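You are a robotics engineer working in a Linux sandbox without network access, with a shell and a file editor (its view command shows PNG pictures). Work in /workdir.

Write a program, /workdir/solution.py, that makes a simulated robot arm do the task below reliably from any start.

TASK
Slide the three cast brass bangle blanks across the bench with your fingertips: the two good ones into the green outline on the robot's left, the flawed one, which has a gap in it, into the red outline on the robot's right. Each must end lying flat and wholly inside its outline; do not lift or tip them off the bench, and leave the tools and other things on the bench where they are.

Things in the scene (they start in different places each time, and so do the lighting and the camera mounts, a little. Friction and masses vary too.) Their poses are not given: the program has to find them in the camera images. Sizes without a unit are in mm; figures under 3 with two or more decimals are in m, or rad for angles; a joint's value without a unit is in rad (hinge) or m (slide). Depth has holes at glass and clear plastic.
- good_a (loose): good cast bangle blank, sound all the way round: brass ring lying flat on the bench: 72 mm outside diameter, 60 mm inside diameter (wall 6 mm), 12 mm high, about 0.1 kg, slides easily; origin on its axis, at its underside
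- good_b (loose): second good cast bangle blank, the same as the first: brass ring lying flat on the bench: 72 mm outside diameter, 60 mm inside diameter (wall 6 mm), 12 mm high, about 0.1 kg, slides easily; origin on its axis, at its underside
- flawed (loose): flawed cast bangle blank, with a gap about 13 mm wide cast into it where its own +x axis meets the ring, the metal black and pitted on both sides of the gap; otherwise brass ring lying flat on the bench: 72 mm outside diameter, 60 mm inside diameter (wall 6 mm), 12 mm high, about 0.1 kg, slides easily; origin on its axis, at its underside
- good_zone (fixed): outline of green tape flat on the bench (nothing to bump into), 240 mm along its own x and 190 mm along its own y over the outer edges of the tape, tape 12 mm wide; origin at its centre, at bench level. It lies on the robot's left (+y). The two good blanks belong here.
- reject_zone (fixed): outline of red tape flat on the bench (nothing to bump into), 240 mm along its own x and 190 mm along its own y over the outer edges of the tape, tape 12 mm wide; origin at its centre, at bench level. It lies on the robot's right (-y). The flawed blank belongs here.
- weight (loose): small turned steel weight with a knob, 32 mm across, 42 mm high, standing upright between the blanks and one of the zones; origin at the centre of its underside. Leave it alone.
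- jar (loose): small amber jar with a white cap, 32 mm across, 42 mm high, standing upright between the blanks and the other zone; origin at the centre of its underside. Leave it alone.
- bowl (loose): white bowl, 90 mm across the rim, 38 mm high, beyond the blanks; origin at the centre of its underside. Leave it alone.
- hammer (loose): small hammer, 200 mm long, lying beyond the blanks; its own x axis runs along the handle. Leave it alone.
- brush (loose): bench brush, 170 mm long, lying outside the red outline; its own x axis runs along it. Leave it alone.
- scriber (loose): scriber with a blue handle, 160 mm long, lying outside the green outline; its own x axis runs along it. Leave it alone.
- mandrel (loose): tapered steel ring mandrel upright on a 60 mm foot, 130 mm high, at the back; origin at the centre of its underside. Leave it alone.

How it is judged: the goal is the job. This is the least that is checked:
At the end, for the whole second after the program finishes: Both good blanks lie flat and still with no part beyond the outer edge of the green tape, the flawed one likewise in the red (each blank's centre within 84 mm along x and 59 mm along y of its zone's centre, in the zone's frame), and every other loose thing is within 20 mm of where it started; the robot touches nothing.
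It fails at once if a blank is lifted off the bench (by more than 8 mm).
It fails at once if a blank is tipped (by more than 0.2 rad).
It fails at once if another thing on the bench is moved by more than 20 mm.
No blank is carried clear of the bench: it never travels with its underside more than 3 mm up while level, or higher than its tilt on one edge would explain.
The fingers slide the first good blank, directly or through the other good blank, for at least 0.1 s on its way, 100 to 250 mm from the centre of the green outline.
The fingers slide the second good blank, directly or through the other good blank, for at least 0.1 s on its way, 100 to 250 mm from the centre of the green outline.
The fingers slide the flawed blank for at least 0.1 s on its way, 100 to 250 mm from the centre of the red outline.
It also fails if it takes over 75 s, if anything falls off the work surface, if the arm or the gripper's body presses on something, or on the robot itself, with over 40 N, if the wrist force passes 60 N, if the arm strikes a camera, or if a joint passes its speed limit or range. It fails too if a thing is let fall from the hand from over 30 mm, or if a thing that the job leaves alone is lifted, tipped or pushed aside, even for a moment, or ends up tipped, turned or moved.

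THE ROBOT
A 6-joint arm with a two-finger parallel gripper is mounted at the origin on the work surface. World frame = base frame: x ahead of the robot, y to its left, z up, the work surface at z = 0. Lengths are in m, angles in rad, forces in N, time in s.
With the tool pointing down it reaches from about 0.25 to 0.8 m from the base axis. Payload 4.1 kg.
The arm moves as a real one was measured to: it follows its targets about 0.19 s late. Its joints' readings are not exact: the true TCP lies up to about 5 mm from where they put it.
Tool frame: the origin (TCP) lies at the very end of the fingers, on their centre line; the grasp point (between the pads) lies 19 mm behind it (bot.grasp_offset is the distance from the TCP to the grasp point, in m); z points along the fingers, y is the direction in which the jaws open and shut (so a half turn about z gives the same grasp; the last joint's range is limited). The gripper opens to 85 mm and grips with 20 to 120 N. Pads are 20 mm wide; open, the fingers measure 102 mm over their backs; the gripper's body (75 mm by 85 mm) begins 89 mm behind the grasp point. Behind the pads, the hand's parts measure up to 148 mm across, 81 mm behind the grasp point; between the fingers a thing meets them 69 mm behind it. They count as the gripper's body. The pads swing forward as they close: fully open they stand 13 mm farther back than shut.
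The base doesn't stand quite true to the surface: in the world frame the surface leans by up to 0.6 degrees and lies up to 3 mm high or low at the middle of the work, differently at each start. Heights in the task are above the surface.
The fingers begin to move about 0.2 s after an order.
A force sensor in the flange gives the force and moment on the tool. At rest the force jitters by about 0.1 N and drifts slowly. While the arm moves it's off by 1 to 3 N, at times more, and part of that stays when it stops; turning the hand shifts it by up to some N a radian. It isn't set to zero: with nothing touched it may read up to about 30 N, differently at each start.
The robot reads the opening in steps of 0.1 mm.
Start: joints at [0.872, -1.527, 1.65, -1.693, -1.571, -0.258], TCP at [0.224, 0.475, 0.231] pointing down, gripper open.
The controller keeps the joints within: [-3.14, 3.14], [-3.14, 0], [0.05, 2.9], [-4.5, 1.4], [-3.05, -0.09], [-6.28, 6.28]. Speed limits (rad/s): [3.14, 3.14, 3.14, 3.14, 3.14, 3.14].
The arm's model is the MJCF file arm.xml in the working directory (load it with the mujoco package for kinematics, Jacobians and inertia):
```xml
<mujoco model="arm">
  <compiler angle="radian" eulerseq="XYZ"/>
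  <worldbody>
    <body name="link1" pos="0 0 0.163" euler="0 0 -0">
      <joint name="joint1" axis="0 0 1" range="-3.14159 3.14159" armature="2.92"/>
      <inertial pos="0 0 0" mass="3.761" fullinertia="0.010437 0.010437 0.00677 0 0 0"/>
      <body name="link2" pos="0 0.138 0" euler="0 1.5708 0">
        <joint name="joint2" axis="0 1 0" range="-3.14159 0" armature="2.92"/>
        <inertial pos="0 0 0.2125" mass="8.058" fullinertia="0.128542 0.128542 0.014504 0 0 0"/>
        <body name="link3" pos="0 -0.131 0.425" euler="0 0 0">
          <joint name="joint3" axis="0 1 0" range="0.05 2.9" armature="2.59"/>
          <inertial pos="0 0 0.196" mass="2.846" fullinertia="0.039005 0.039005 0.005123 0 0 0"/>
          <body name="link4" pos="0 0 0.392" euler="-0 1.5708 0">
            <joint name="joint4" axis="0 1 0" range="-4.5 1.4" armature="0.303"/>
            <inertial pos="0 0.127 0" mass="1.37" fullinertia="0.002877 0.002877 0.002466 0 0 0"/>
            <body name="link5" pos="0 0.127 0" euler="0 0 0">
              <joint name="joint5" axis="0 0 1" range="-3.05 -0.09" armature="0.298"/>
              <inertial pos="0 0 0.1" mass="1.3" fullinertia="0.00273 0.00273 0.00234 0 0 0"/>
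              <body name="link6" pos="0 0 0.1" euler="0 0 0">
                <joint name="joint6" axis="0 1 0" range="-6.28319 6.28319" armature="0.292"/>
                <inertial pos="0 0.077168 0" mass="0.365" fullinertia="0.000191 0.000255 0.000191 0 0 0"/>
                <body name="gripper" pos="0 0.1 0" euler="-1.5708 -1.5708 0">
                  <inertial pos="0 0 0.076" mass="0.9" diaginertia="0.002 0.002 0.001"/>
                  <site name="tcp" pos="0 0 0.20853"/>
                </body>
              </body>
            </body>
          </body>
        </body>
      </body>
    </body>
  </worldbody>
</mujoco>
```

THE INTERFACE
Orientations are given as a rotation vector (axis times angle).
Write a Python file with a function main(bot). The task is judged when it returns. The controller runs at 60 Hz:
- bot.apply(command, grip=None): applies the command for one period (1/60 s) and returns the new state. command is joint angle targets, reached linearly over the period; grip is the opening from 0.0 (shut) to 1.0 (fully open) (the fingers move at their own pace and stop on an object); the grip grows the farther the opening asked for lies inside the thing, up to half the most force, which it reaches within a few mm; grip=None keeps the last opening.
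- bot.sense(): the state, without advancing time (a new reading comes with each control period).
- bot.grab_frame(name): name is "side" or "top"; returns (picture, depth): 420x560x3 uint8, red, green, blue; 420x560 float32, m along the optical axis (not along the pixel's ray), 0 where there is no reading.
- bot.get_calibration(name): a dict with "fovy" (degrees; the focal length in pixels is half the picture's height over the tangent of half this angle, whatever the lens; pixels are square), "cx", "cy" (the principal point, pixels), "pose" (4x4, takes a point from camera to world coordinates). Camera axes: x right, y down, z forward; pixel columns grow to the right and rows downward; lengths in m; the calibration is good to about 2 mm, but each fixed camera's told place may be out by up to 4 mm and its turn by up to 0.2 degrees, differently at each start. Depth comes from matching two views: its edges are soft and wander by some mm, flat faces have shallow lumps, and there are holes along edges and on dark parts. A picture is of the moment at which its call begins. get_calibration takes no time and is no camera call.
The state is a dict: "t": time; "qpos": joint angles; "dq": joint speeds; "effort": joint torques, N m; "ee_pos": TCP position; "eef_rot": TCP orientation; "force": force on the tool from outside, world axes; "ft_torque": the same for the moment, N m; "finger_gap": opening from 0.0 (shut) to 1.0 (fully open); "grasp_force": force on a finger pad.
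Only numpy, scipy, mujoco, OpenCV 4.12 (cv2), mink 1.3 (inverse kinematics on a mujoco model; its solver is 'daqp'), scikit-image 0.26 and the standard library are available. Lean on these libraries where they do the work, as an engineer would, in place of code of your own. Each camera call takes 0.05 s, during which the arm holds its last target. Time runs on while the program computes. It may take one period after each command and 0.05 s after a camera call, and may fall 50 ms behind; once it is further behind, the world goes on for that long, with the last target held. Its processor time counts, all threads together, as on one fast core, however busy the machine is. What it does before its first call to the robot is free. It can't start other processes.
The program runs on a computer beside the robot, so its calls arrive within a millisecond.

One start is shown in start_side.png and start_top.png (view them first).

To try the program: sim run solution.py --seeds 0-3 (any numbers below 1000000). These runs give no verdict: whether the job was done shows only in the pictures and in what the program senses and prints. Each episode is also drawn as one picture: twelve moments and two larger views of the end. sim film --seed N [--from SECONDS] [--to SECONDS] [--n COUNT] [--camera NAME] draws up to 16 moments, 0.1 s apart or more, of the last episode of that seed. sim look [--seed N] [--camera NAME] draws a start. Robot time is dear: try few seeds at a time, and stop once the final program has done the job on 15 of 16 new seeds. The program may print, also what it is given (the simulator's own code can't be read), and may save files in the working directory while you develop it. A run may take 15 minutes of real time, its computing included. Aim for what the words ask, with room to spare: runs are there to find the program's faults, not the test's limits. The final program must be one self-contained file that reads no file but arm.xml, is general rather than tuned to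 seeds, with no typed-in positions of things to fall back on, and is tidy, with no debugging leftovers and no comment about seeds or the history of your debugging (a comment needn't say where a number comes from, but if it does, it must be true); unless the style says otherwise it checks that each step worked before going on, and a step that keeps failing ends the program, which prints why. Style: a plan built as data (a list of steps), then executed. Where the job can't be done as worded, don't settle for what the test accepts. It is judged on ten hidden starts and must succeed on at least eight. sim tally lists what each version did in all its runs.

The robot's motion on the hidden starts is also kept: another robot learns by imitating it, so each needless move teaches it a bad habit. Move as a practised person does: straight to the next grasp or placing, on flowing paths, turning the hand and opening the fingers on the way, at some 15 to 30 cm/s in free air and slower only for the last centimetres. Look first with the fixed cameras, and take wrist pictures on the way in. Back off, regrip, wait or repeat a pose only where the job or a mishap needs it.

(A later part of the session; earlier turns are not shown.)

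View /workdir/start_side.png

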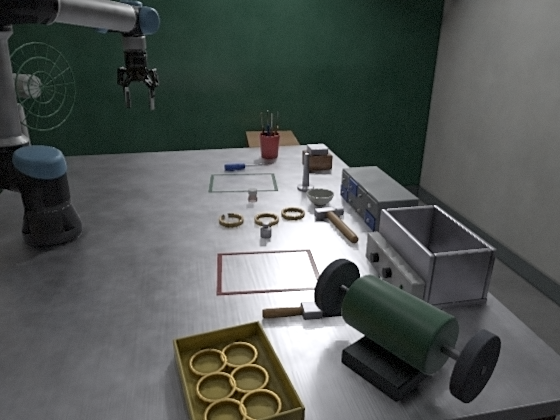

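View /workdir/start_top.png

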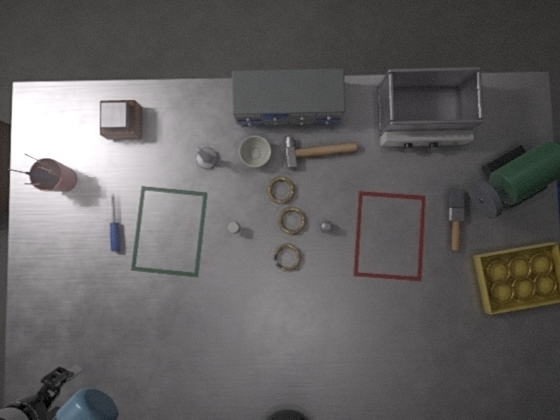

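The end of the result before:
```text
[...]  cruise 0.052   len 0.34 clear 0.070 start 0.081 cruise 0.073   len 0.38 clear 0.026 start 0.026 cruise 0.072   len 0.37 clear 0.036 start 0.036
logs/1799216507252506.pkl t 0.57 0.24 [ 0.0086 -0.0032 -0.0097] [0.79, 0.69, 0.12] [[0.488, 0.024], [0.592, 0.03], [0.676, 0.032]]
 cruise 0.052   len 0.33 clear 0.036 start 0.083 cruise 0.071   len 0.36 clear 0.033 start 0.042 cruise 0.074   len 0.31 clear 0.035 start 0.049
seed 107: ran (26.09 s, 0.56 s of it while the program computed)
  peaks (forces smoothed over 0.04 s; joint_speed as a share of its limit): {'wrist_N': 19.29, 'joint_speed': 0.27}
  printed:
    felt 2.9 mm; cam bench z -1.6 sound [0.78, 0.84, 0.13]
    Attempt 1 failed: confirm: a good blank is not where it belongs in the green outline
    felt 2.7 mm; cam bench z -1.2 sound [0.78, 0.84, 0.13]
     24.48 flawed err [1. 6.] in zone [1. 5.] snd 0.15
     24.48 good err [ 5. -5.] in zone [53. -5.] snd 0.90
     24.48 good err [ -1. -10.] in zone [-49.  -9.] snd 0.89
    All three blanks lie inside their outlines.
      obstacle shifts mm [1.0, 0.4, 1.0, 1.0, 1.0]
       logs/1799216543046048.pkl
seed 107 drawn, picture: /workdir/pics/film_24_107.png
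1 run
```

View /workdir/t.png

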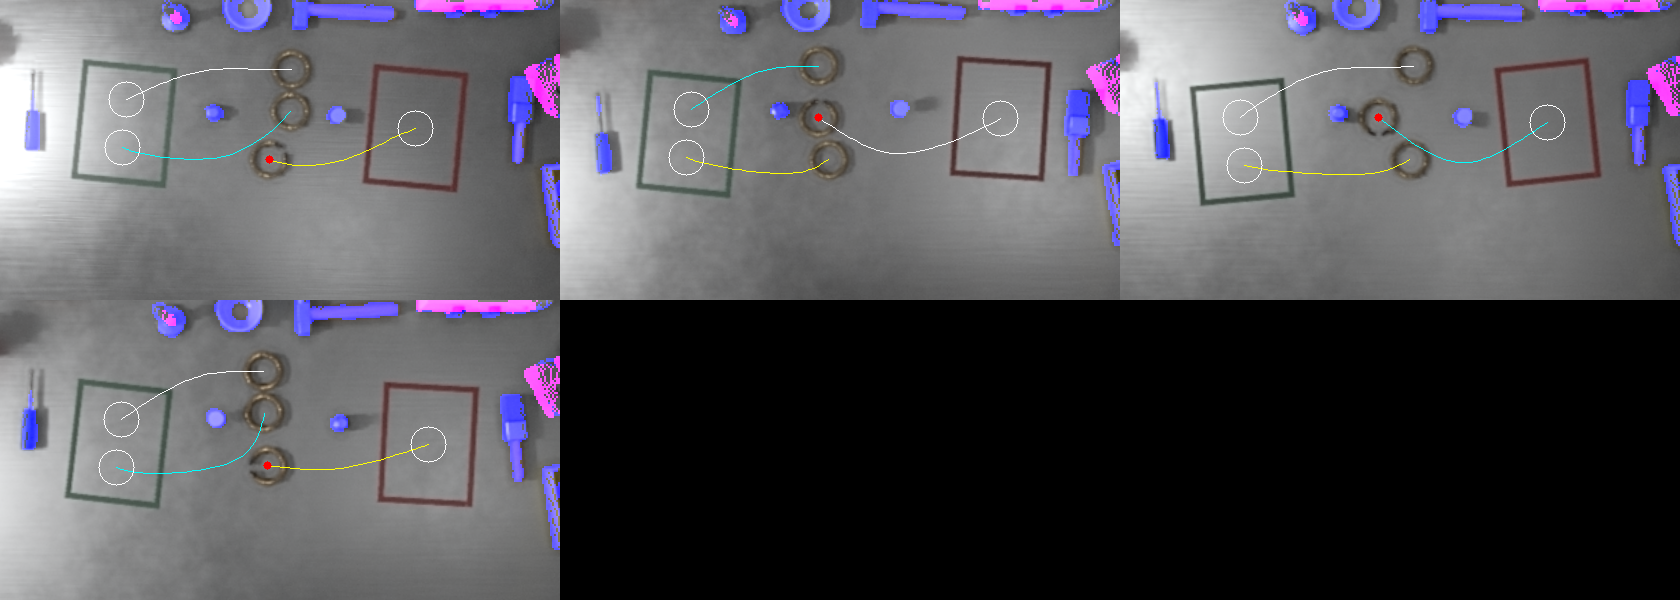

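```bash
cd /workdir; python3 - <<'E'
import pickle,glob,numpy as np,cv2
T=[]
for f in sorted(glob.glob('logs/*'))+sorted(glob.glob('old/*'))[1:]:
    d=pickle.load(open(f,'rb'))
    a=np.mean([x[0] for x in d['top']],0);b=d['later'][-1][0].astype(float)
    a=cv2.GaussianBlur(a,(0,0),.7).mean(2);b=cv2.GaussianBlur(b,(0,0),.7).mean(2)
    o=np.clip(128+4*(b*np.median(a)/np.median(b)-a),0,255)[120:310,90:480]
    T.append(cv2.resize(o,None,fx=1.5,fy=1.5))
T+= [T[0]*0]*(-len(T)%3)
cv2.imwrite('t.png',np.vstack([np.hstack(T[i:i+3]) for i in range(0,len(T),3)]).astype('u1'))
E
sim film --seed 139 --from 13 --to 15.2 --n 12 --camera side; cat solution.py
```

View /workdir/t.png

```text
picture: /workdir/pics/part_0_139.png
"""Sort three bangle blanks by sliding them across the bench with the fingertips.

The top camera finds the bench, the outlines, the blanks and whatever stands in the way.
For each blank the shut fingertips go down into its hole, spread until it has only a few
millimetres of play (it is never gripped) and draw it along a clear route to its outline.
The job is first written out as a list of steps, which is then executed.
"""
from collections import deque, namedtuple
from functools import lru_cache
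from itertools import permutations

import cv2
import mink
import mujoco
import numpy as np
from scipy import ndimage, optimize
from scipy.spatial.transform import Rotation
from skimage.feature import peak_local_max
from skimage.graph import MCP_Geometric

# The things on the bench (m).
BLANK_RADIUS, BLANK_WALL, BLANK_HEIGHT = 0.036, 0.006, 0.012
TAPE_WIDTH = 0.012
ZONE_INSIDE = np.array([0.216, 0.166])  # between the inner edges of the tape
SLOTS = {"green": (-0.048, 0.048), "red": (0.0,)}  # resting places along an outline's x
OUTLINE_OF = {"good": "green", "flawed": "red"}

# The hand. It works pointing down with its jaws along world y, the way the blanks travel.
TOOL_DOWN = Rotation.from_rotvec([np.pi, 0.0, 0.0])
SHUT, SPREAD = 0.0, 0.032 / 0.085
HAND_SIZE = np.array([0.085, 0.148])  # along world x and y
HAND_HEIGHT = 0.055  # taller things must be kept clear of the whole hand
ARM_RADIUS = 0.11  # every part of the arm lies within this of the line through its joints

# Heights of the fingertips and clearances (m).
SLIDE_HEIGHT = 0.0035
TOUCH_RANGE = 0.010  # the bench is felt for within this of where it is expected
UPRIGHT_HEIGHT = 0.022  # up to here the fingers enter and leave a blank vertically
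FLY_MARGIN = 0.03
PARK_HEIGHT, NEAREST_REACH = 0.10, 0.32
VIEW_MARGIN = 0.14  # the parked hand stands this much nearer the base than the blanks
WANTED_CLEARANCE, LEAST_CLEARANCE = 0.035, 0.006

# Motion (m, s, N).
DT = 1 / 60
FINGER_DELAY = 0.2
LAG_SPEED, LAG_ACCELERATION = 0.14, 0.0044  # the arm trails its target by these times v and a
FLY_SPEED, SLIDE_SPEED, ENTRY_SPEED, TOUCH_SPEED = 0.28, 0.16, 0.06, 0.010
ACCELERATION = 0.7
TOUCH_FORCE, BUMP_FORCE = 4.0, 20.0
ATTEMPTS = 3

Zone = namedtuple("Zone", "centre axes")  # rows of axes: the outline's own x and y
Blank = namedtuple("Blank", "kind centre")
Scene = namedtuple("Scene", "bench zones blanks heights")
Step = namedtuple("Step", "action args")


class StepFailed(Exception):
    pass


class Grid:
    """A map of the bench within the arm's reach: rows run along x, columns along y."""

    def __init__(self, cell):
        self.cell = cell
        self.origin = np.array([0.22, -0.56])
        self.shape = (round(0.60 / cell), round(1.12 / cell))
        self.xy = self.to_world(np.moveaxis(np.indices(self.shape), 0, -1))

    def to_world(self, index):
        return self.origin + self.cell * np.asarray(index)

    def to_index(self, xy):
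        return (np.asarray(xy) - self.origin) / self.cell

    def cell_of(self, xy):
        return tuple(np.rint(self.to_index(xy)).astype(int).T)

    def sample(self, layer, xy):
        index = np.moveaxis(self.to_index(xy), -1, 0)
        return ndimage.map_coordinates(layer, index, order=1, mode="nearest")


FINE, COARSE = Grid(0.002), Grid(0.004)


def length(vectors):
    return np.linalg.norm(vectors, axis=-1)


def arc_length(path):
    return np.r_[0.0, np.cumsum(length(np.diff(path, axis=0)))]


def interpolate(at, along, path):
    return np.column_stack([np.interp(at, along, column) for column in path.T])


def resample(path, spacing):
    along = arc_length(path)
    count = max(int(along[-1] / spacing), 4) + 1
    return interpolate(np.linspace(0.0, along[-1], count), along, path)


def above(bench, xy, height):
    """The point or points at a height over the bench plane z = a x + b y + c."""
    z = xy @ bench[:2] + bench[2] + height
    return np.concatenate([xy, np.asarray(z)[..., None]], axis=-1)


# ---------------------------------------------------------------------------- seeing


class TopView:
    """The mean of a few frames from the top camera."""

    def __init__(self, bot, frames):
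        pictures, depths = zip(*(bot.grab_frame("top") for _ in range(frames)))
        calibration = bot.get_calibration("top")
        self.picture = np.mean(pictures, axis=0, dtype=np.float32)
        self.depths = np.array(depths)
        self.focal = len(self.picture) / 2 / np.tan(np.radians(calibration["fovy"]) / 2)
        self.principal = np.array([calibration["cx"], calibration["cy"]])
        pose = np.asarray(calibration["pose"])
        self.rotation, self.position = pose[:3, :3], pose[:3, 3]

    def project(self, points):
        """Pixels and depths of world points."""
        local = (points - self.position) @ self.rotation
        return local[..., :2] / local[..., 2:] * self.focal + self.principal, local[..., 2]

    def arm_mask(self, skeleton):
        """The pixels that the arm may cover."""
        mask = np.zeros(self.picture.shape[:2], np.uint8)
        for pixel, depth in zip(*self.project(resample(skeleton, 0.03))):
            cv2.circle(mask, np.rint(pixel).astype(int).tolist(),
                       round(ARM_RADIUS / depth * self.focal), 1, cv2.FILLED)
        return mask > 0

    def may_hide(self, skeleton, point):
        column, row = np.rint(self.project(point)[0]).astype(int)
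        return self.arm_mask(skeleton)[row, column]

    def points(self, skeleton):
        """The depth readings on the map as world points, without those on the arm itself."""
        readings = cv2.blur(np.sum(self.depths > 0, axis=0, dtype=np.float32), (3, 3))
        readings[self.arm_mask(skeleton)] = 0.0
        total = cv2.blur(self.depths.sum(axis=0), (3, 3))
        rows, columns = np.nonzero(readings > 0.05)
        depth = total[rows, columns] / readings[rows, columns]
        rays = (np.column_stack([columns, rows]) - self.principal) / self.focal
        points = np.column_stack([rays * depth[:, None], depth]) @ self.rotation.T + self.position
        low, high = COARSE.xy[0, 0], COARSE.xy[-1, -1]
        return points[np.all((points[:, :2] > low) & (points[:, :2] < high), axis=1)]

    def colours(self, points):
        """The colours seen at a 2-D array of world points, balanced so that the bench is 1."""
        pixels = self.project(points)[0].astype(np.float32)
        colours = cv2.remap(self.picture, pixels, None, cv2.INTER_LINEAR) + 8.0
        return colours / np.median(colours[::4, ::4], axis=(0, 1))


def fit_bench(points):
    points = points[::7]
    terms = np.column_stack([points[:, :2], np.ones(len(points))])
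    bench = np.array([0.0, 0.0, np.median(points[:, 2])])
    for band in (0.012, 0.006, 0.004, 0.004):
        near = np.abs(terms @ bench - points[:, 2]) < band
        bench = np.linalg.lstsq(terms[near], points[near, 2], rcond=None)[0]
    return bench


def height_map(points, bench):
    """How high things stand on the bench; zero where it is bare."""
    height = points[:, 2] - above(bench, points[:, :2], 0.0)[:, 2]
    raised = height > 0.008
    heights = np.zeros(COARSE.shape)
    np.maximum.at(heights, COARSE.cell_of(points[raised, :2]), height[raised])
    return heights


def zone_axes(angle):
    return np.array([[np.cos(angle), np.sin(angle)], [-np.sin(angle), np.cos(angle)]])


def find_zone(tint, name):
    """Fit the outline's known shape to thin lines of a tint; glare may wash part of it out."""
    lines = cv2.morphologyEx(tint, cv2.MORPH_TOPHAT, np.ones((11, 11), np.uint8))
    lines = cv2.GaussianBlur(np.tanh(lines / 0.05), (0, 0), 1.5)
    corners = np.array([[1, 1], [1, -1], [-1, -1], [-1, 1], [1, 1]]) * (ZONE_INSIDE + TAPE_WIDTH) / 2
    tape = resample(corners, COARSE.cell)

    def along_tape(pose):
        return FINE.sample(lines, pose[:2] + tape @ zone_axes(pose[2]))

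    coarse_lines = FINE.sample(lines, COARSE.xy)
    half = int(length(corners[0]) / COARSE.cell) + 1
    guesses = []
    for angle in np.linspace(-np.pi / 2, np.pi / 2, 36, endpoint=False):
        kernel = np.zeros((2 * half + 1,) * 2, np.float32)
        kernel[tuple(np.rint(tape @ zone_axes(angle) / COARSE.cell + half).astype(int).T)] = 1.0
        score = cv2.filter2D(coarse_lines, -1, kernel / kernel.sum(), borderType=cv2.BORDER_CONSTANT)
        guesses.append((score.max(), *COARSE.xy.reshape(-1, 2)[score.argmax()], angle))
    guess = np.array(max(guesses)[1:])
    simplex = guess + np.vstack([np.zeros(3), np.diag([0.003, 0.003, 0.03])])
    pose = optimize.minimize(lambda pose: -along_tape(pose).mean(), guess, method="Nelder-Mead",
                             options={"initial_simplex": simplex, "xatol": 5e-4}).x
    if np.mean(along_tape(pose) > 0.25) < 0.55:
        raise StepFailed(f"the {name} outline cannot be seen")
    return Zone(pose[:2], zone_axes(pose[2]))


def find_zones(view, bench):
    colours = view.colours(above(bench, FINE.xy, 0.0))
    greenness = cv2.GaussianBlur(np.log(colours[..., 1] / colours[..., 0]), (0, 0), 1.0)
    return {"green": find_zone(greenness, "green"), "red": find_zone(-greenness, "red")}


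def find_rings(view, bench, window=np.s_[:, :]):
    """The brass rings in a window of the map, the clearest first, as (centre, soundness).

    Soundness is the brass colour of the poorest stretch of the rim over that of the rest.
    """
    xy = FINE.xy[window]
    red, green, blue = cv2.split(view.colours(above(bench, xy, 0.75 * BLANK_HEIGHT)))
    brass = ((red + green) / 2 - blue).astype(np.float32)
    rim = BLANK_RADIUS - BLANK_WALL / 2
    half = round(1.3 * BLANK_RADIUS / FINE.cell)
    radius = FINE.cell * np.hypot(*np.mgrid[-half:half + 1, -half:half + 1])
    template = np.exp(-0.5 * ((radius - rim) / 0.0045) ** 2).astype(np.float32)
    likeness = np.pad(cv2.matchTemplate(brass, template, cv2.TM_CCOEFF_NORMED), half)

    angles = np.linspace(0.0, 2 * np.pi, 72, endpoint=False)
    circles = np.array([np.cos(angles), np.sin(angles)])[:, None] * (
        (rim + np.array([-0.003, 0.0, 0.003]))[:, None] / FINE.cell)
    rings = []
    for peak in peak_local_max(likeness, min_distance=half, threshold_abs=0.6):
        profile = ndimage.map_coordinates(brass, peak[:, None, None] + circles, order=1).mean(axis=0)
        if np.median(profile) > 0.05:
            poorest = ndimage.uniform_filter1d(profile, 7, mode="wrap").min()
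            rings.append((xy[tuple(peak)], poorest / np.median(profile)))
    return rings


def survey(bot, skeleton, zones=None):
    """Look the bench over; the outlines are fixed, so known ones are kept."""
    view = TopView(bot, frames=4)
    points = view.points(skeleton)
    bench = fit_bench(points)
    heights = height_map(points, bench)
    zones = zones or find_zones(view, bench)

    right, left = (zones[name].centre[1] for name in ("red", "green"))
    rings = []
    for centre, soundness in find_rings(view, bench):
        under = length(COARSE.xy - centre) < BLANK_RADIUS + 0.008
        in_work = right - ZONE_INSIDE[1] < centre[1] < left + ZONE_INSIDE[1]
        if in_work and np.percentile(heights[under], 85) < 1.5 * BLANK_HEIGHT:
            rings.append((centre, soundness))
            heights[under & (heights < 1.5 * BLANK_HEIGHT)] = 0.0
    if len(rings) != 3:
        raise StepFailed(f"{len(rings)} blanks can be seen instead of 3")
    centres, soundness = zip(*sorted(rings, key=lambda ring: ring[1]))
    if soundness[1] - soundness[0] < 0.12:
        raise StepFailed("the flawed blank cannot be told from the good ones")

    patches, _ = ndimage.label(heights > 0, np.ones((3, 3)))
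    heights[np.bincount(patches.ravel())[patches] < 6] = 0.0  # specks of depth noise
    blanks = [Blank(kind, centre) for kind, centre in zip(("flawed", "good", "good"), centres)]
    return Scene(bench, zones, blanks, heights)


def lies_inside(zone, centre):
    """Whether a blank at this place is wholly within the tape's inner edge."""
    return np.all(np.abs(zone.axes @ (centre - zone.centre)) <= ZONE_INSIDE / 2 - BLANK_RADIUS)


# -------------------------------------------------------------------------- planning


def clearance_map(heights):
    """The room left to a blank, and to the hand over it, for each place of its centre."""
    def distance_to(mask):
        return ndimage.distance_transform_edt(~np.pad(mask, 1, constant_values=True),
                                              COARSE.cell)[1:-1, 1:-1]

    hand = np.rint(HAND_SIZE / COARSE.cell).astype(int)
    blocked_for_hand = ndimage.maximum_filter(heights > HAND_HEIGHT, hand)
    return np.minimum(distance_to(heights > 0) - BLANK_RADIUS, distance_to(blocked_for_hand))


def with_blanks(clearance, centres):
    for centre in centres:
        clearance = np.minimum(clearance, length(COARSE.xy - centre) - 2 * BLANK_RADIUS)
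    return clearance


def crowding(clearance):
    return np.maximum(1 - clearance / WANTED_CLEARANCE, 0.0) ** 2


def search_route(clearance, start, goal):
    """The cheapest way over the grid, short and roomy, as (cost, points)."""
    start_cell, goal_cell = COARSE.cell_of(start), COARSE.cell_of(goal)
    passable = clearance >= min(LEAST_CLEARANCE, clearance[start_cell])
    costs = np.where(passable, 1 + 12 * crowding(clearance), np.inf)
    search = MCP_Geometric(costs)
    cost = search.find_costs([start_cell], [goal_cell])[0][goal_cell] * COARSE.cell
    if not np.isfinite(cost):
        return np.inf, None
    return cost, np.vstack([start, COARSE.to_world(search.traceback(goal_cell))[1:-1], goal])


def smooth_route(route, clearance):
    """Relax a grid route into one flowing curve, like a stiff band pushed off the obstacles."""
    band = resample(route, 0.01)
    penalty = ndimage.gaussian_filter(crowding(clearance), 0.7)
    slopes = np.gradient(penalty, COARSE.cell)
    stretch, bend = (np.diff(np.eye(len(band)), order, axis=0) for order in (1, 2))
    stiffness = stretch.T @ stretch + 25 * bend.T @ bend
    push = 1e-3

    def energy(inner):
        band[1:-1] = inner.reshape(-1, 2)
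        pull = stiffness @ band
        slope = np.column_stack([COARSE.sample(layer, band) for layer in slopes])
        value = np.sum(band * pull) / push + COARSE.sample(penalty, band).sum()
        return value, (2 * pull / push + slope)[1:-1].ravel()

    result = optimize.minimize(energy, band[1:-1].flatten(), jac=True, method="L-BFGS-B",
                               options={"maxiter": 150})
    band[1:-1] = result.x.reshape(-1, 2)
    room = COARSE.sample(clearance, band)
    if room.min() < min(LEAST_CLEARANCE, room[0] - 0.001):
        raise StepFailed("the route passes too close to something")
    return band


def free_slots(scene, name):
    """The resting places in an outline, less the one nearest to each blank already there."""
    zone = scene.zones[name]
    slots = [zone.centre + along * zone.axes[0] for along in SLOTS[name]]
    for blank in scene.blanks:
        if OUTLINE_OF[blank.kind] == name and lies_inside(zone, blank.centre):
            slots.pop(np.argmin(length(np.array(slots) - blank.centre)))
    return [tuple(slot) for slot in slots]


def choose_slides(scene, hand_xy):
    """The order and routes that cost the least travel, as a list of (blank, route)."""
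    clearance = clearance_map(scene.heights)
    slots = {name: free_slots(scene, name) for name in scene.zones}
    all_slots = slots["green"] + slots["red"]
    outlines = [OUTLINE_OF[blank.kind] for blank in scene.blanks]
    waiting = [index for index, blank in enumerate(scene.blanks)
               if not lies_inside(scene.zones[outlines[index]], blank.centre)]

    @lru_cache(maxsize=None)
    def leg(index, goal, gone):
        others = [blank.centre for other, blank in enumerate(scene.blanks)
                  if other != index and other not in gone]
        room = with_blanks(clearance, others + [slot for slot in all_slots if slot != goal])
        return *search_route(room, scene.blanks[index].centre, goal), room

    best_cost, best = np.inf, None
    for order in permutations(waiting):
        for goals in permutations(all_slots):
            if any(goal not in slots[outlines[index]] for index, goal in zip(order, goals)):
                continue
            total, here, legs = 0.0, hand_xy, []
            for turn, (index, goal) in enumerate(zip(order, goals)):
                cost, route, room = leg(index, goal, frozenset(order[:turn]))
                total += cost + length(scene.blanks[index].centre - here) / 2
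                here = goal
                legs.append((scene.blanks[index], route, room))
            if total < best_cost:
                best_cost, best = total, legs
    if best is None:
        raise StepFailed("there is no clear way to the outlines")
    return [(blank, smooth_route(route, room)) for blank, route, room in best]


def fly_height(scene, start, end):
    """A fingertip height at which the hand clears everything between two places."""
    line = resample(np.array([start, end]), COARSE.cell)
    near_fingers = ndimage.maximum_filter(scene.heights, round(0.09 / COARSE.cell))
    near_hand = ndimage.maximum_filter(scene.heights, np.rint(HAND_SIZE / COARSE.cell).astype(int))
    needed = COARSE.sample(np.maximum(near_fingers, near_hand - HAND_HEIGHT), line).max()
    return max(needed, UPRIGHT_HEIGHT) + FLY_MARGIN


def build_plan(scene, hand_xy):
    """The job as a list of steps.

    The hand hides the blank it has just left, so that blank is confirmed from the next
    stop, while the fingers spread in the following one. All are confirmed again at the end.
    """
    plan, placed = [], []
    for blank, route in choose_slides(scene, hand_xy):
        cruise = fly_height(scene, hand_xy, blank.centre)
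        if placed:
            plan.append(Step("enter", (blank.centre, cruise)))
            plan.append(Step("confirm", (placed[-1:], True)))
        else:
            plan.append(Step("feel_bench", (blank.centre, cruise)))
        plan.append(Step("slide", (route,)))
        hand_xy = route[-1]
        placed.append(Blank(blank.kind, hand_xy))
    if placed:
        nearest = min(length(blank.centre) for blank in placed if blank.kind == placed[-1].kind)
        plan.append(Step("withdraw", (nearest - VIEW_MARGIN,)))
        plan.append(Step("confirm", (placed, False)))
    return plan


# ---------------------------------------------------------------------------- moving


def round_corners(points, reach):
    """A path through the points with each corner rounded, starting within reach of it."""
    points = np.array(points)
    t = np.linspace(0.0, 1.0, 40)[:, None]
    path = [points[:1]]
    for before, corner, after in zip(points, points[1:], points[2:]):
        first, last = (corner + (end - corner) * min(share, reach / max(length(end - corner), 1e-9))
                       for end, share in ((before, 1.0 if len(path) == 1 else 0.5),
                                          (after, 1.0 if len(path) == len(points) - 2 else 0.5)))
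        path.append((1 - t) ** 2 * first + 2 * t * (1 - t) * corner + t ** 2 * last)
    return np.vstack(path + [points[-1:]])


def time_path(path, speed_limit):
    """One point per control period, from rest to rest; speed_limit maps points to speeds."""
    path = resample(path, 0.001)
    along = arc_length(path)
    if along[-1] < 0.001:
        return path
    tangent = np.gradient(ndimage.gaussian_filter1d(path, 4, axis=0, mode="nearest"), axis=0)
    curvature = length(np.gradient(tangent / length(tangent)[:, None], along, axis=0))
    squared = np.minimum(speed_limit(path) ** 2, 1.5 * ACCELERATION / (curvature + 1e-6))
    squared[[0, -1]] = 0.0
    ramp = 2 * ACCELERATION * along
    squared = np.minimum.accumulate(squared - ramp) + ramp
    squared = np.minimum.accumulate((squared + ramp)[::-1])[::-1] - ramp
    speed = np.sqrt(np.maximum(squared, 0.0))
    times = np.r_[0.0, np.cumsum(2 * np.diff(along) / (speed[1:] + speed[:-1]))]
    points = interpolate(np.arange(-4 * DT, times[-1] + 5 * DT, DT), times, path)
    return ndimage.gaussian_filter1d(points, 2.5, axis=0, mode="nearest", radius=5)


class Arm:
    """Sends fingertip targets to the robot and watches the wrist force."""

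    def __init__(self, bot):
        self.bot = bot
        self.configuration = mink.Configuration(mujoco.MjModel.from_xml_path("arm.xml"))
        self.task = mink.FrameTask("tcp", "site", position_cost=1.0, orientation_cost=0.3)
        self.state = bot.sense()
        self.configuration.update(self.state["qpos"])
        pose = self.configuration.get_transform_frame_to_world("tcp", "site")
        self.target = pose.translation()
        self.rotation = Rotation.from_matrix(pose.rotation().as_matrix())
        self.recent = deque([self.state], maxlen=10)

    def skeleton(self):
        return np.vstack([self.configuration.data.xpos, self.target])

    def command(self, target, grip=None):
        self.target = np.array(target)
        self.task.set_target(mink.SE3.from_rotation_and_translation(
            mink.SO3.from_matrix(self.rotation.as_matrix()), self.target))
        for _ in range(2):
            velocity = mink.solve_ik(self.configuration, [self.task], DT, "daqp", damping=1e-6)
            self.configuration.integrate_inplace(velocity, DT)
        self.state = self.bot.apply(self.configuration.q, grip)
        self.recent.append(self.state)

    def settle(self, target, seconds, grip=None):
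        for _ in range(round(seconds / DT)):
            self.command(target, grip)

    def force_rise(self):
        """The upward force that has only just come on, free of the sensor's slow drift."""
        return self.state["force"][2] - self.recent[0]["force"][2]

    def follow(self, points, grip, next_grip=None, until=lambda: False):
        """Run through timed points, turning the hand to its working pose on the way.

        The targets lead the points by the arm's lag, and next_grip is ordered early enough
        for the fingers to start moving on arrival. Returns whether `until` ended the move.
        """
        velocity = np.gradient(points, DT, axis=0)
        targets = points + LAG_SPEED * velocity + LAG_ACCELERATION * np.gradient(velocity, DT, axis=0)
        targets[-1] = points[-1]
        grips = np.full(len(points), grip)
        if next_grip is not None:
            grips[-round(FINGER_DELAY / DT):] = next_grip
        along = arc_length(points)
        phase = np.minimum(along / max(0.85 * along[-1], 1e-6), 1.0)
        start, unloaded = self.rotation, self.state["force"]
        turn = (TOOL_DOWN * start.inv()).as_rotvec()

        for target, opening, share in zip(targets, grips, phase ** 2 * (3 - 2 * phase)):
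            self.rotation = Rotation.from_rotvec(share * turn) * start
            self.command(target, float(opening))
            if until():
                return True
            if length(self.state["force"] - unloaded) > BUMP_FORCE:
                self.settle(self.recent[0]["ee_pos"], 0.5, SHUT)
                raise StepFailed("the hand ran into something")
        if length(self.state["ee_pos"] - points[-1]) > 0.006:
            raise StepFailed("the hand did not arrive")
        return False


class Worker:
    """Carries out steps. Each action raises StepFailed if it has not worked."""

    def __init__(self, bot):
        self.arm = Arm(bot)
        self.bot = bot
        self.scene = None
        self.felt_offset = 0.0  # bench height by touch less bench height by camera

    def look(self):
        self.scene = survey(self.bot, self.arm.skeleton(), self.scene.zones if self.scene else None)

    def run(self, plan):
        for step in plan:
            try:
                getattr(self, step.action)(*step.args)
            except StepFailed as failure:
                raise StepFailed(f"{step.action}: {failure}") from None

    def point(self, xy, height):
        return above(self.scene.bench, xy, height + self.felt_offset)

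    def height(self, points):
        return points[..., 2] - self.point(points[..., :2], 0.0)[..., 2]

    def flight(self, cruise, corners, landing=(), slowest=((BLANK_HEIGHT, ENTRY_SPEED),)):
        """Timed points of one arc: up to cruising height, round the corners, down the landing."""
        here = self.arm.target
        take_off = [here]
        if self.height(here) < cruise:
            take_off.append(self.point(here[:2], max(self.height(here), UPRIGHT_HEIGHT)))
            corners = [self.point(here[:2], cruise), *corners]
        path = np.vstack([*take_off, round_corners([take_off[-1], *corners], 0.07), *landing])
        heights, speeds = zip(*slowest, (0.06, FLY_SPEED))
        return time_path(path, lambda points: np.interp(self.height(points), heights, speeds))

    def flight_into(self, xy, cruise, height, **options):
        corners = [self.point(xy, cruise), self.point(xy, UPRIGHT_HEIGHT)]
        return self.flight(cruise, corners, [self.point(xy, height)], **options)

    def feel_bench(self, xy, cruise):
        """Go down into a blank until the fingertips touch the bench, then spread them."""
        arm = self.arm
        # The camera's depth gives the bench's lean well, but its level less well than z = 0 does.
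        middle = np.mean([zone.centre for zone in self.scene.zones.values()], axis=0)
        self.felt_offset = -above(self.scene.bench, middle, 0.0)[2]
        points = self.flight_into(xy, cruise, -TOUCH_RANGE, slowest=(
            (TOUCH_RANGE, TOUCH_SPEED), (TOUCH_RANGE + 0.004, ENTRY_SPEED)))

        def touching():
            return self.height(arm.state["ee_pos"]) < UPRIGHT_HEIGHT and arm.force_rise() > TOUCH_FORCE

        if not arm.follow(points, SHUT, until=touching):
            raise StepFailed("the fingertips did not find the bench")
        felt = self.height(arm.state["ee_pos"])
        if felt > TOUCH_RANGE:
            arm.settle(self.point(xy, UPRIGHT_HEIGHT), 0.3)
            raise StepFailed("the fingertips landed on something")
        self.felt_offset += felt
        arm.settle(self.point(xy, SLIDE_HEIGHT), FINGER_DELAY, SPREAD)

    def enter(self, xy, cruise):
        """Put the shut fingertips into a blank and spread them."""
        self.arm.follow(self.flight_into(xy, cruise, SLIDE_HEIGHT), SHUT, next_grip=SPREAD)

    def slide(self, route):
        """Draw the blank along its route; the fingers shut, clear of it, as it comes to rest."""
        points = time_path(self.point(route, SLIDE_HEIGHT), lambda path: SLIDE_SPEED)
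        self.arm.follow(points, SPREAD, next_grip=SHUT)
        if abs(self.arm.recent[0]["finger_gap"] - SPREAD) > 0.05:
            raise StepFailed("the fingers did not spread inside the blank")

    def withdraw(self, reach):
        """Lift the hand and draw it in towards the base, so that the camera sees past it."""
        here = self.arm.target[:2]
        aside = here * max(reach, NEAREST_REACH) / length(here)
        cruise = max(fly_height(self.scene, here, aside), PARK_HEIGHT)
        self.arm.follow(self.flight(cruise, [self.point(aside, cruise)]), SHUT)

    def confirm(self, blanks, may_be_hidden):
        """See that blanks lie where they were left, inside their outlines."""
        view = TopView(self.bot, frames=1)
        half = round(0.09 / FINE.cell)
        for kind, xy in blanks:
            name = OUTLINE_OF[kind]
            window = tuple(slice(max(index - half, 0), index + half) for index in FINE.cell_of(xy))
            if any(length(centre - xy) < BLANK_RADIUS and lies_inside(self.scene.zones[name], centre)
                   for centre, _ in find_rings(view, self.scene.bench, window)):
                continue
            if not (may_be_hidden and view.may_hide(self.arm.skeleton(), self.point(xy, 0.0))):
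                raise StepFailed(f"a {kind} blank is not where it belongs in the {name} outline")


def main(bot):
    worker = Worker(bot)
    for attempt in range(1, ATTEMPTS + 1):
        try:
            if attempt > 1 and worker.scene:
                worker.run([Step("withdraw", (NEAREST_REACH,))])
            worker.look()
            worker.run(build_plan(worker.scene, worker.arm.target[:2]))
        except StepFailed as failure:
            print(f"Attempt {attempt} failed: {failure}")
        else:
            print("All three blanks lie inside their outlines.")
            return
    print("Giving up.")
```

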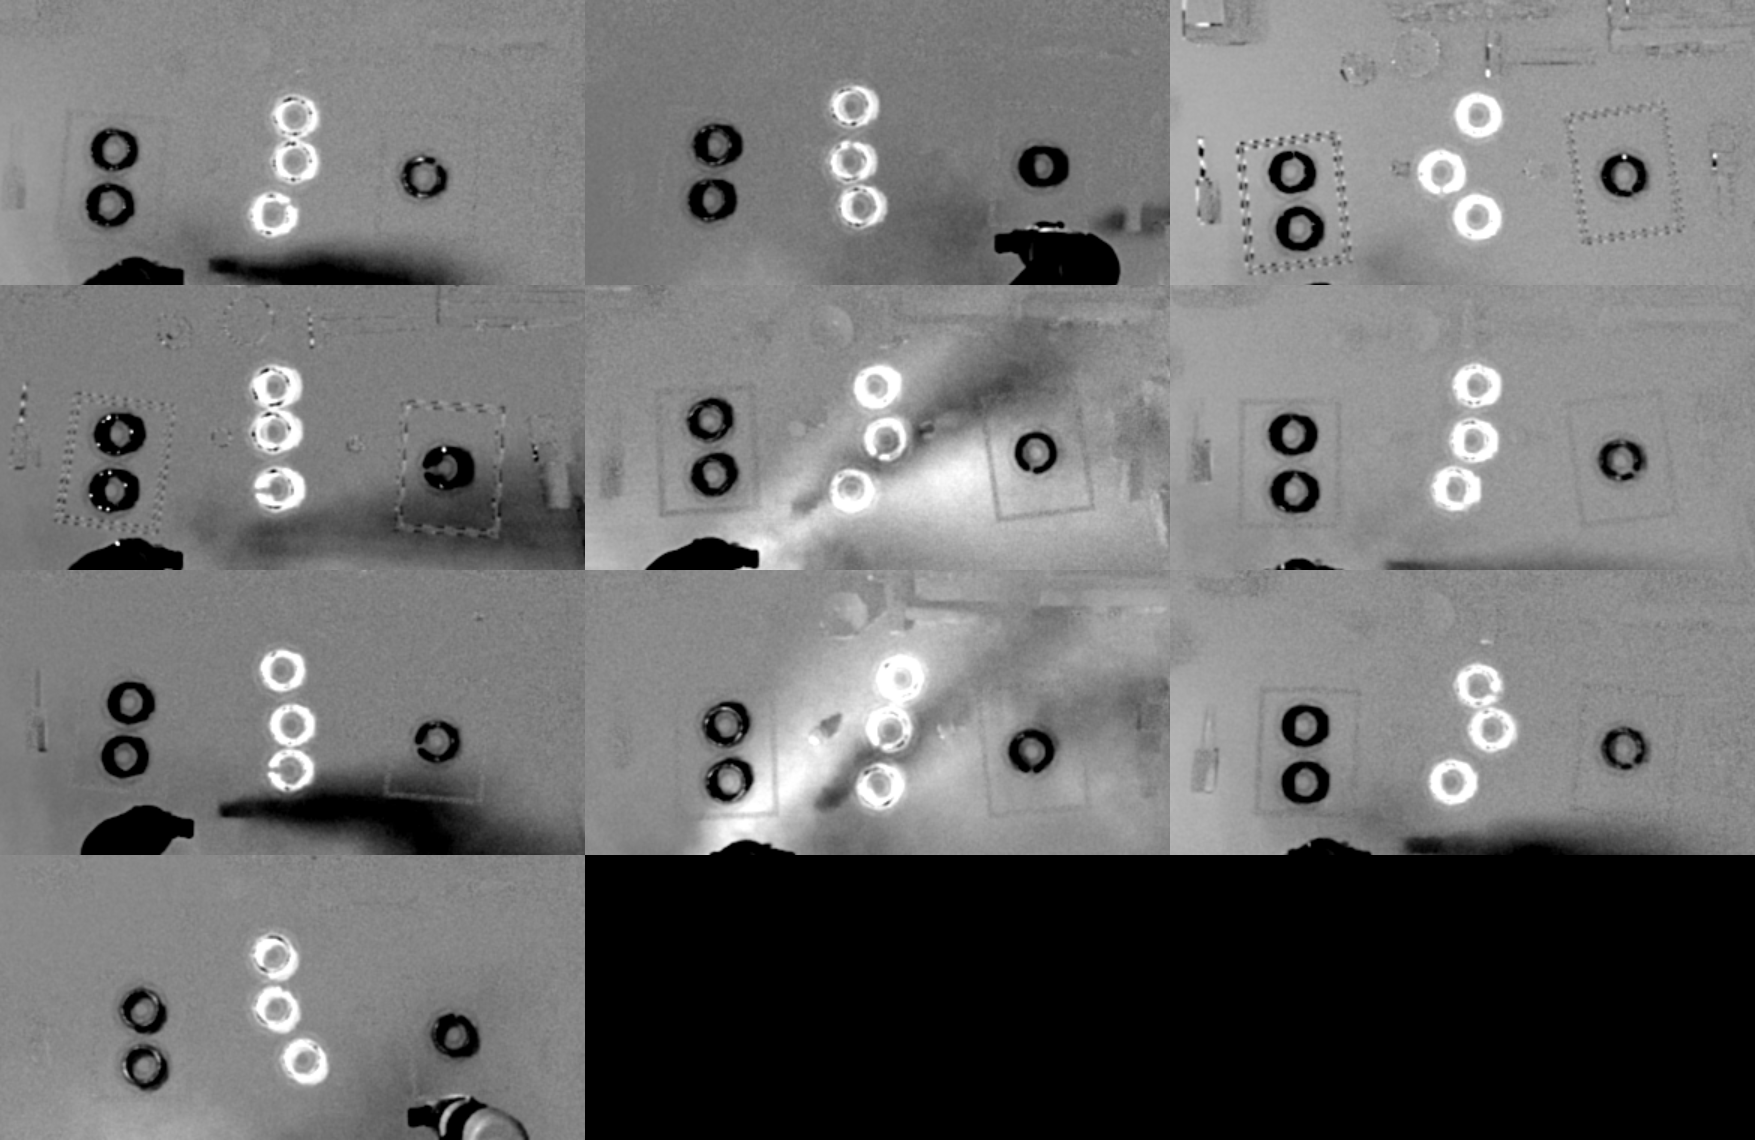

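```bash
cd /workdir; sed -i 's/^ARM_RADIUS = 0.11 .*/ARM_RADIUS = 0.11  # allowance round the line through the joints when masking the arm out/' solution.py; sim run solution.py --seeds 5000-5007 | grep -v -e drawn -e printed; sim run solution.py --seeds 5008-5015 | grep -v -e drawn -e printed
python3 - <<'E'
import glob,cv2,numpy as np
T=[]
for s in range(5000,5016):
    im=cv2.imread(glob.glob(f'pics/film_*_{s}.png')[0])[675:,:600][130:350,90:520].copy()
    im=cv2.convertScaleAbs(im,alpha=1.3);cv2.putText(im,str(s),(5,210),0,.6,(0,255,255),2);T.append(im)
cv2.imwrite('t.png',np.vstack([np.hstack(T[i:i+4]) for i in range(0,16,4)]))
E
```

View /workdir/t.png

```text
seed 5000: ran (19.06 s, 0.36 s of it while the program computed)
  peaks (forces smoothed over 0.04 s; joint_speed as a share of its limit): {'wrist_N': 18.52, 'joint_speed': 0.22}
    All three blanks lie inside their outlines.
seed 5001: ran (19.36 s, 0.34 s of it while the program computed)
  peaks (forces smoothed over 0.04 s; joint_speed as a share of its limit): {'wrist_N': 21.68, 'joint_speed': 0.22}
    All three blanks lie inside their outlines.
seed 5002: ran (20.07 s, 0.38 s of it while the program computed)
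  peaks (forces smoothed over 0.04 s; joint_speed as a share of its limit): {'wrist_N': 16.12, 'joint_speed': 0.27}
    All three blanks lie inside their outlines.
seed 5003: ran (19.26 s, 0.36 s of it while the program computed)
  peaks (forces smoothed over 0.04 s; joint_speed as a share of its limit): {'wrist_N': 21.0, 'joint_speed': 0.25}
    All three blanks lie inside their outlines.
seed 5004: ran (19.9 s, 0.33 s of it while the program computed)
  peaks (forces smoothed over 0.04 s; joint_speed as a share of its limit): {'wrist_N': 21.65, 'joint_speed': 0.22}
    All three blanks lie inside their outlines.
seed 5005: ran (18.56 s, 0.34 s of it while the program computed)
  peaks (forces smoothed over 0.04 s; joint_speed as a share of its limit): {'wrist_N': 22.0, 'joint_speed': 0.25}
    All three blanks lie inside their outlines.
seed 5006: ran (19.43 s, 0.33 s of it while the program computed)
  peaks (forces smoothed over 0.04 s; joint_speed as a share of its limit): {'wrist_N': 16.18, 'joint_speed': 0.24}
    All three blanks lie inside their outlines.
seed 5007: ran (19.12 s, 0.33 s of it while the program computed)
  peaks (forces smoothed over 0.04 s; joint_speed as a share of its limit): {'wrist_N': 20.95, 'joint_speed': 0.26}
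    All three blanks lie inside their outlines.
8 run
seed 5008: ran (18.8 s, 0.3 s of it while the program computed)
  peaks (forces smoothed over 0.04 s; joint_speed as a share of its limit): {'wrist_N': 20.65, 'joint_speed': 0.23}
    All three blanks lie inside their outlines.
seed 5009: ran (20.01 s, 0.36 s of it while the program computed)
  peaks (forces smoothed over 0.04 s; joint_speed as a share of its limit): {'wrist_N': 16.19, 'joint_speed': 0.24}
    All three blanks lie inside their outlines.
seed 5010: ran (19.18 s, 0.3 s of it while the program computed)
  peaks (forces smoothed over 0.04 s; joint_speed as a share of its limit): {'wrist_N': 16.62, 'joint_speed': 0.25}
    All three blanks lie inside their outlines.
seed 5011: ran (18.7 s, 0.43 s of it while the program computed)
  peaks (forces smoothed over 0.04 s; joint_speed as a share of its limit): {'wrist_N': 16.81, 'joint_speed': 0.25}
    All three blanks lie inside their outlines.
seed 5012: ran (20.39 s, 0.31 s of it while the program computed)
  peaks (forces smoothed over 0.04 s; joint_speed as a share of its limit): {'wrist_N': 16.95, 'joint_speed': 0.27}
    All three blanks lie inside their outlines.
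seed 5013: ran (19.1 s, 0.32 s of it while the program computed)
  peaks (forces smoothed over 0.04 s; joint_speed as a share of its limit): {'wrist_N': 14.83, 'joint_speed': 0.25}
    All three blanks lie inside their outlines.
seed 5014: ran (19.19 s, 0.29 s of it while the program computed)
  peaks (forces smoothed over 0.04 s; joint_speed as a share of its limit): {'wrist_N': 18.07, 'joint_speed': 0.27}
    All three blanks lie inside their outlines.
seed 5015: ran (19.32 s, 0.28 s of it while the program computed)
  peaks (forces smoothed over 0.04 s; joint_speed as a share of its limit): {'wrist_N': 16.35, 'joint_speed': 0.24}
    All three blanks lie inside their outlines.
8 run
```

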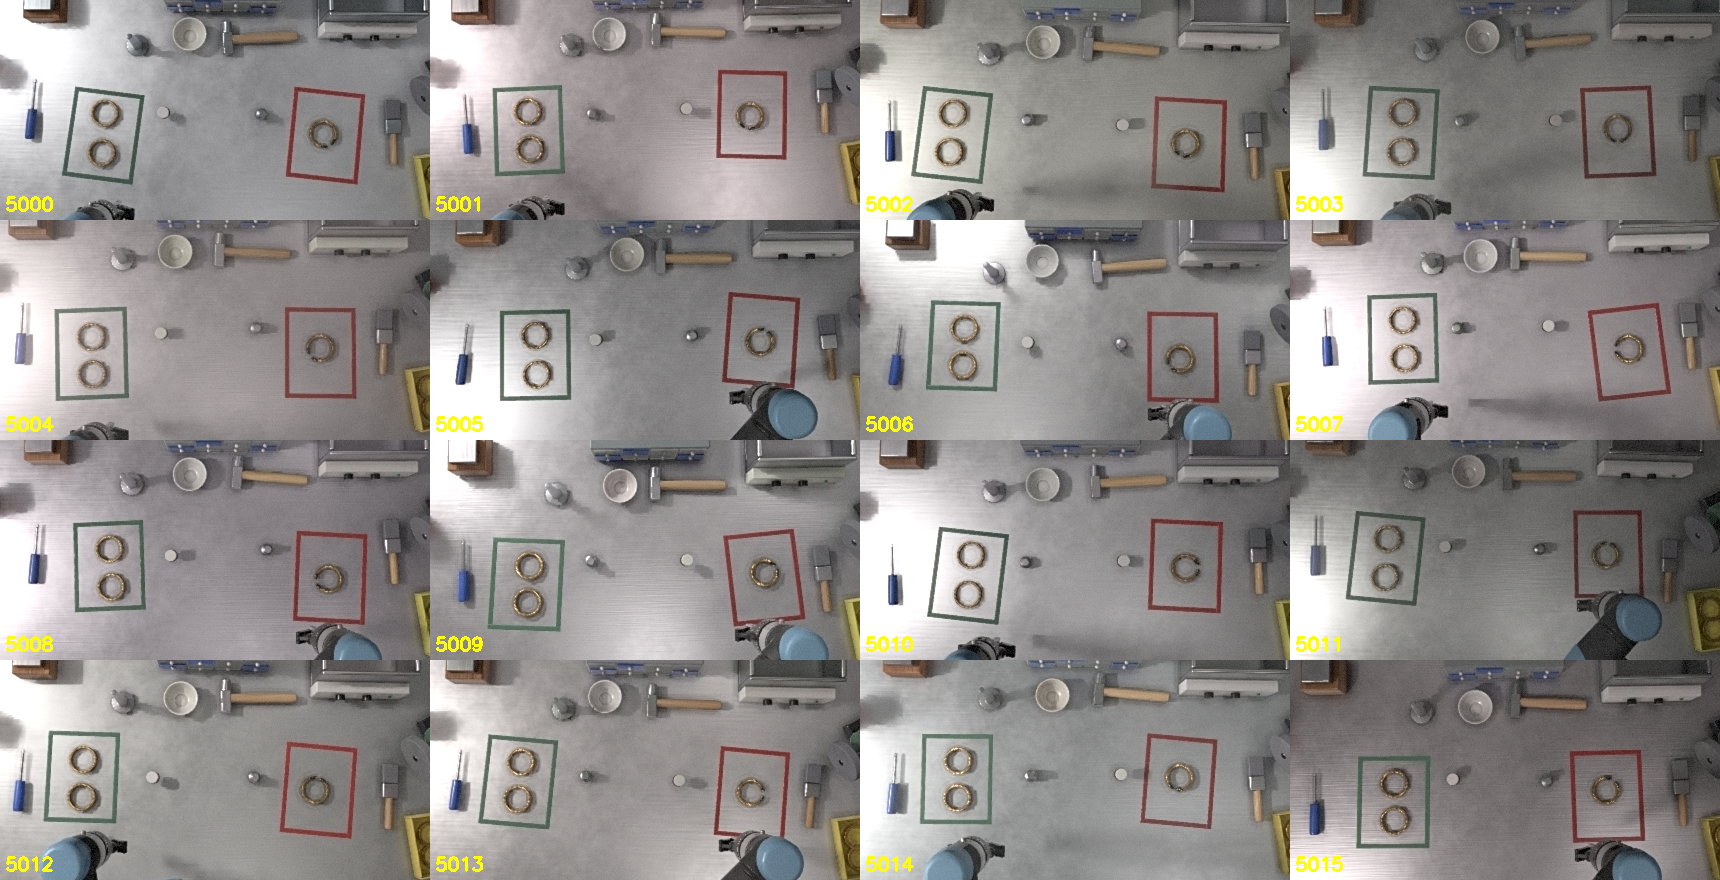

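```bash
cd /workdir; python3 - <<'E'
import glob,cv2,numpy as np,subprocess
T=[]
for s in range(5000,5016):
    p=subprocess.run(f'sim look --seed {s} --camera top',shell=True,capture_output=True,text=True).stdout.split()[-1]
    b=cv2.imread(glob.glob(f'pics/film_*_{s}.png')[0])[675:,:600]
    a=cv2.resize(cv2.imread(p),b.shape[1::-1])
    a,b=(cv2.GaussianBlur(x.astype('f4').mean(2),(0,0),1) for x in(a,b))
    a,b=(x/cv2.GaussianBlur(x,(0,0),25) for x in(a,b))
    T.append(np.clip(128+300*(b-a),0,255)[130:350,90:520].astype('u1'))
cv2.imwrite('t.png',np.vstack([np.hstack(T[i:i+4]) for i in range(0,16,4)]))
E
sim tally; mkdir -p dev && mv cap.py view.py p1.py off.py tail.py dev.py fault.py touch.py lg.py fit.py looks.py off.txt d.png t2.png data logs old dev/; ls
```

View /workdir/t.png

```text
version 1, cap.py: 6 runs, on seeds 0-5; peak wrist force 0 N, highest fall 0 mm, largest shift of a thing to be left alone 0 mm
version 2, dev.py: 1 runs, on seeds 0; peak wrist force 24 N, highest fall 0 mm, largest shift of a thing to be left alone 0 mm
version 3, dev.py: 1 runs, on seeds 0; peak wrist force 19 N, highest fall 0 mm, largest shift of a thing to be left alone 0 mm
version 4, touch.py: 5 runs, on seeds 10-14; peak wrist force 20 N, highest fall 0 mm, largest shift of a thing to be left alone 0 mm
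version 5, dev.py: 6 runs, on seeds 20-25; peak wrist force 23 N, highest fall 0 mm, largest shift of a thing to be left alone 0 mm
version 6, dev.py: 4 runs, on seeds 21,112,132,139; peak wrist force 19 N, highest fall 0 mm, largest shift of a thing to be left alone 0 mm
version 7, fault.py: 1 runs, on seeds 107; peak wrist force 19 N, highest fall 0 mm, largest shift of a thing to be left alone 0 mm
version 8, solution.py as it stands: 16 runs, on seeds 5000-5015; peak wrist force 22 N, highest fall 0 mm, largest shift of a thing to be left alone 0 mm
arm.xml
dev
pics
solution.py
start_side.png
start_top.png
t.png
```

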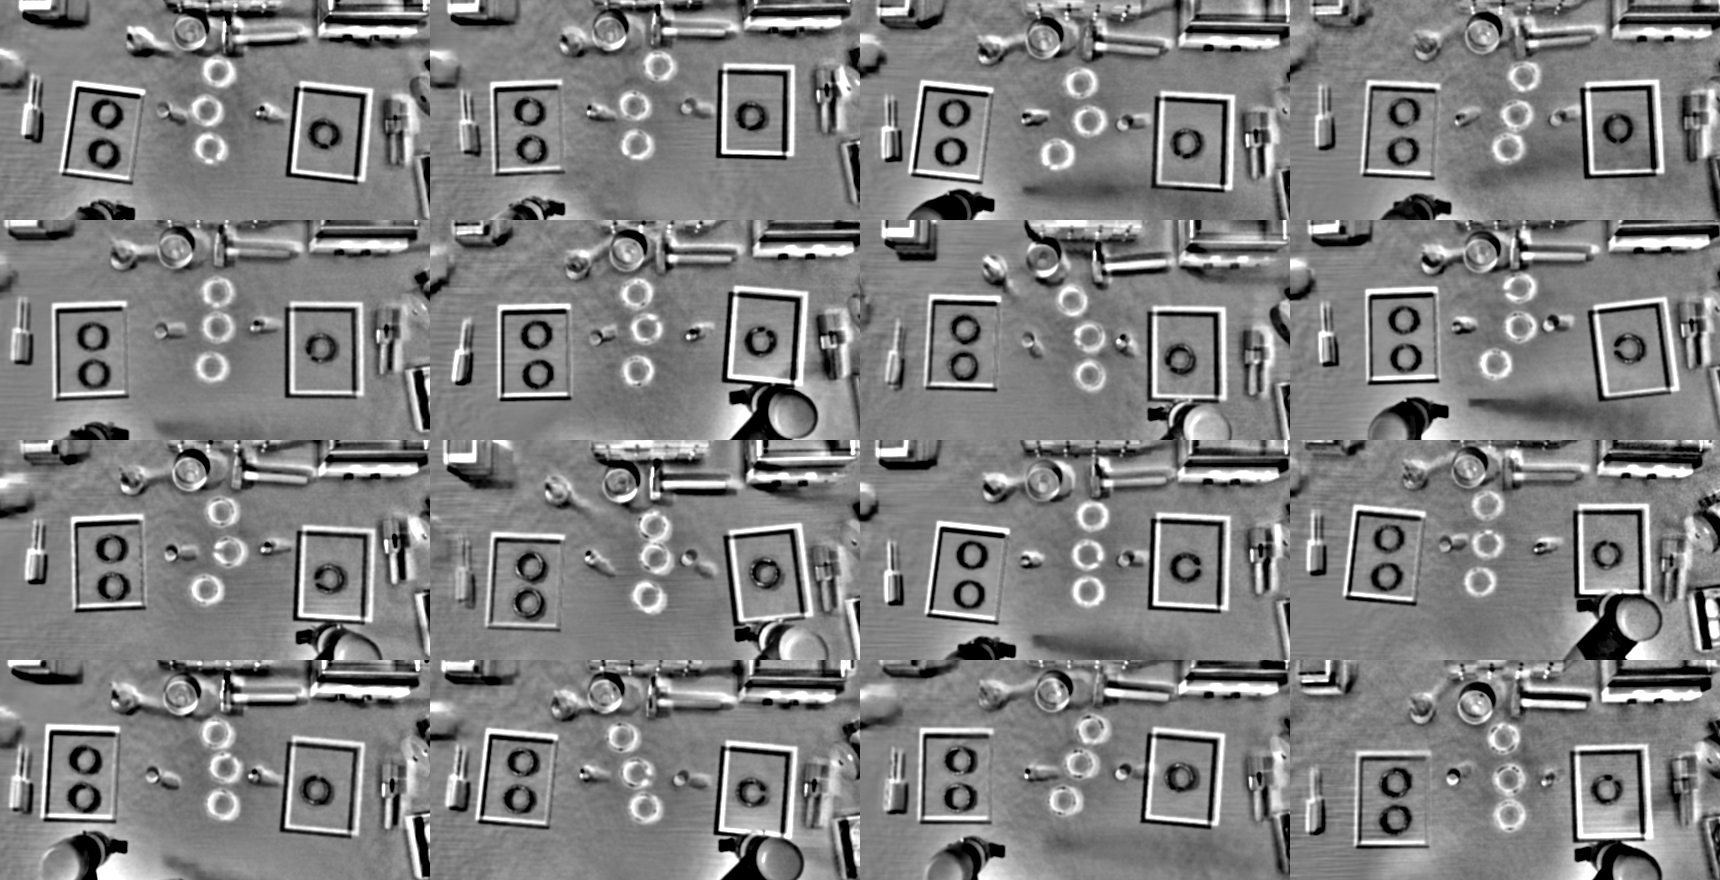

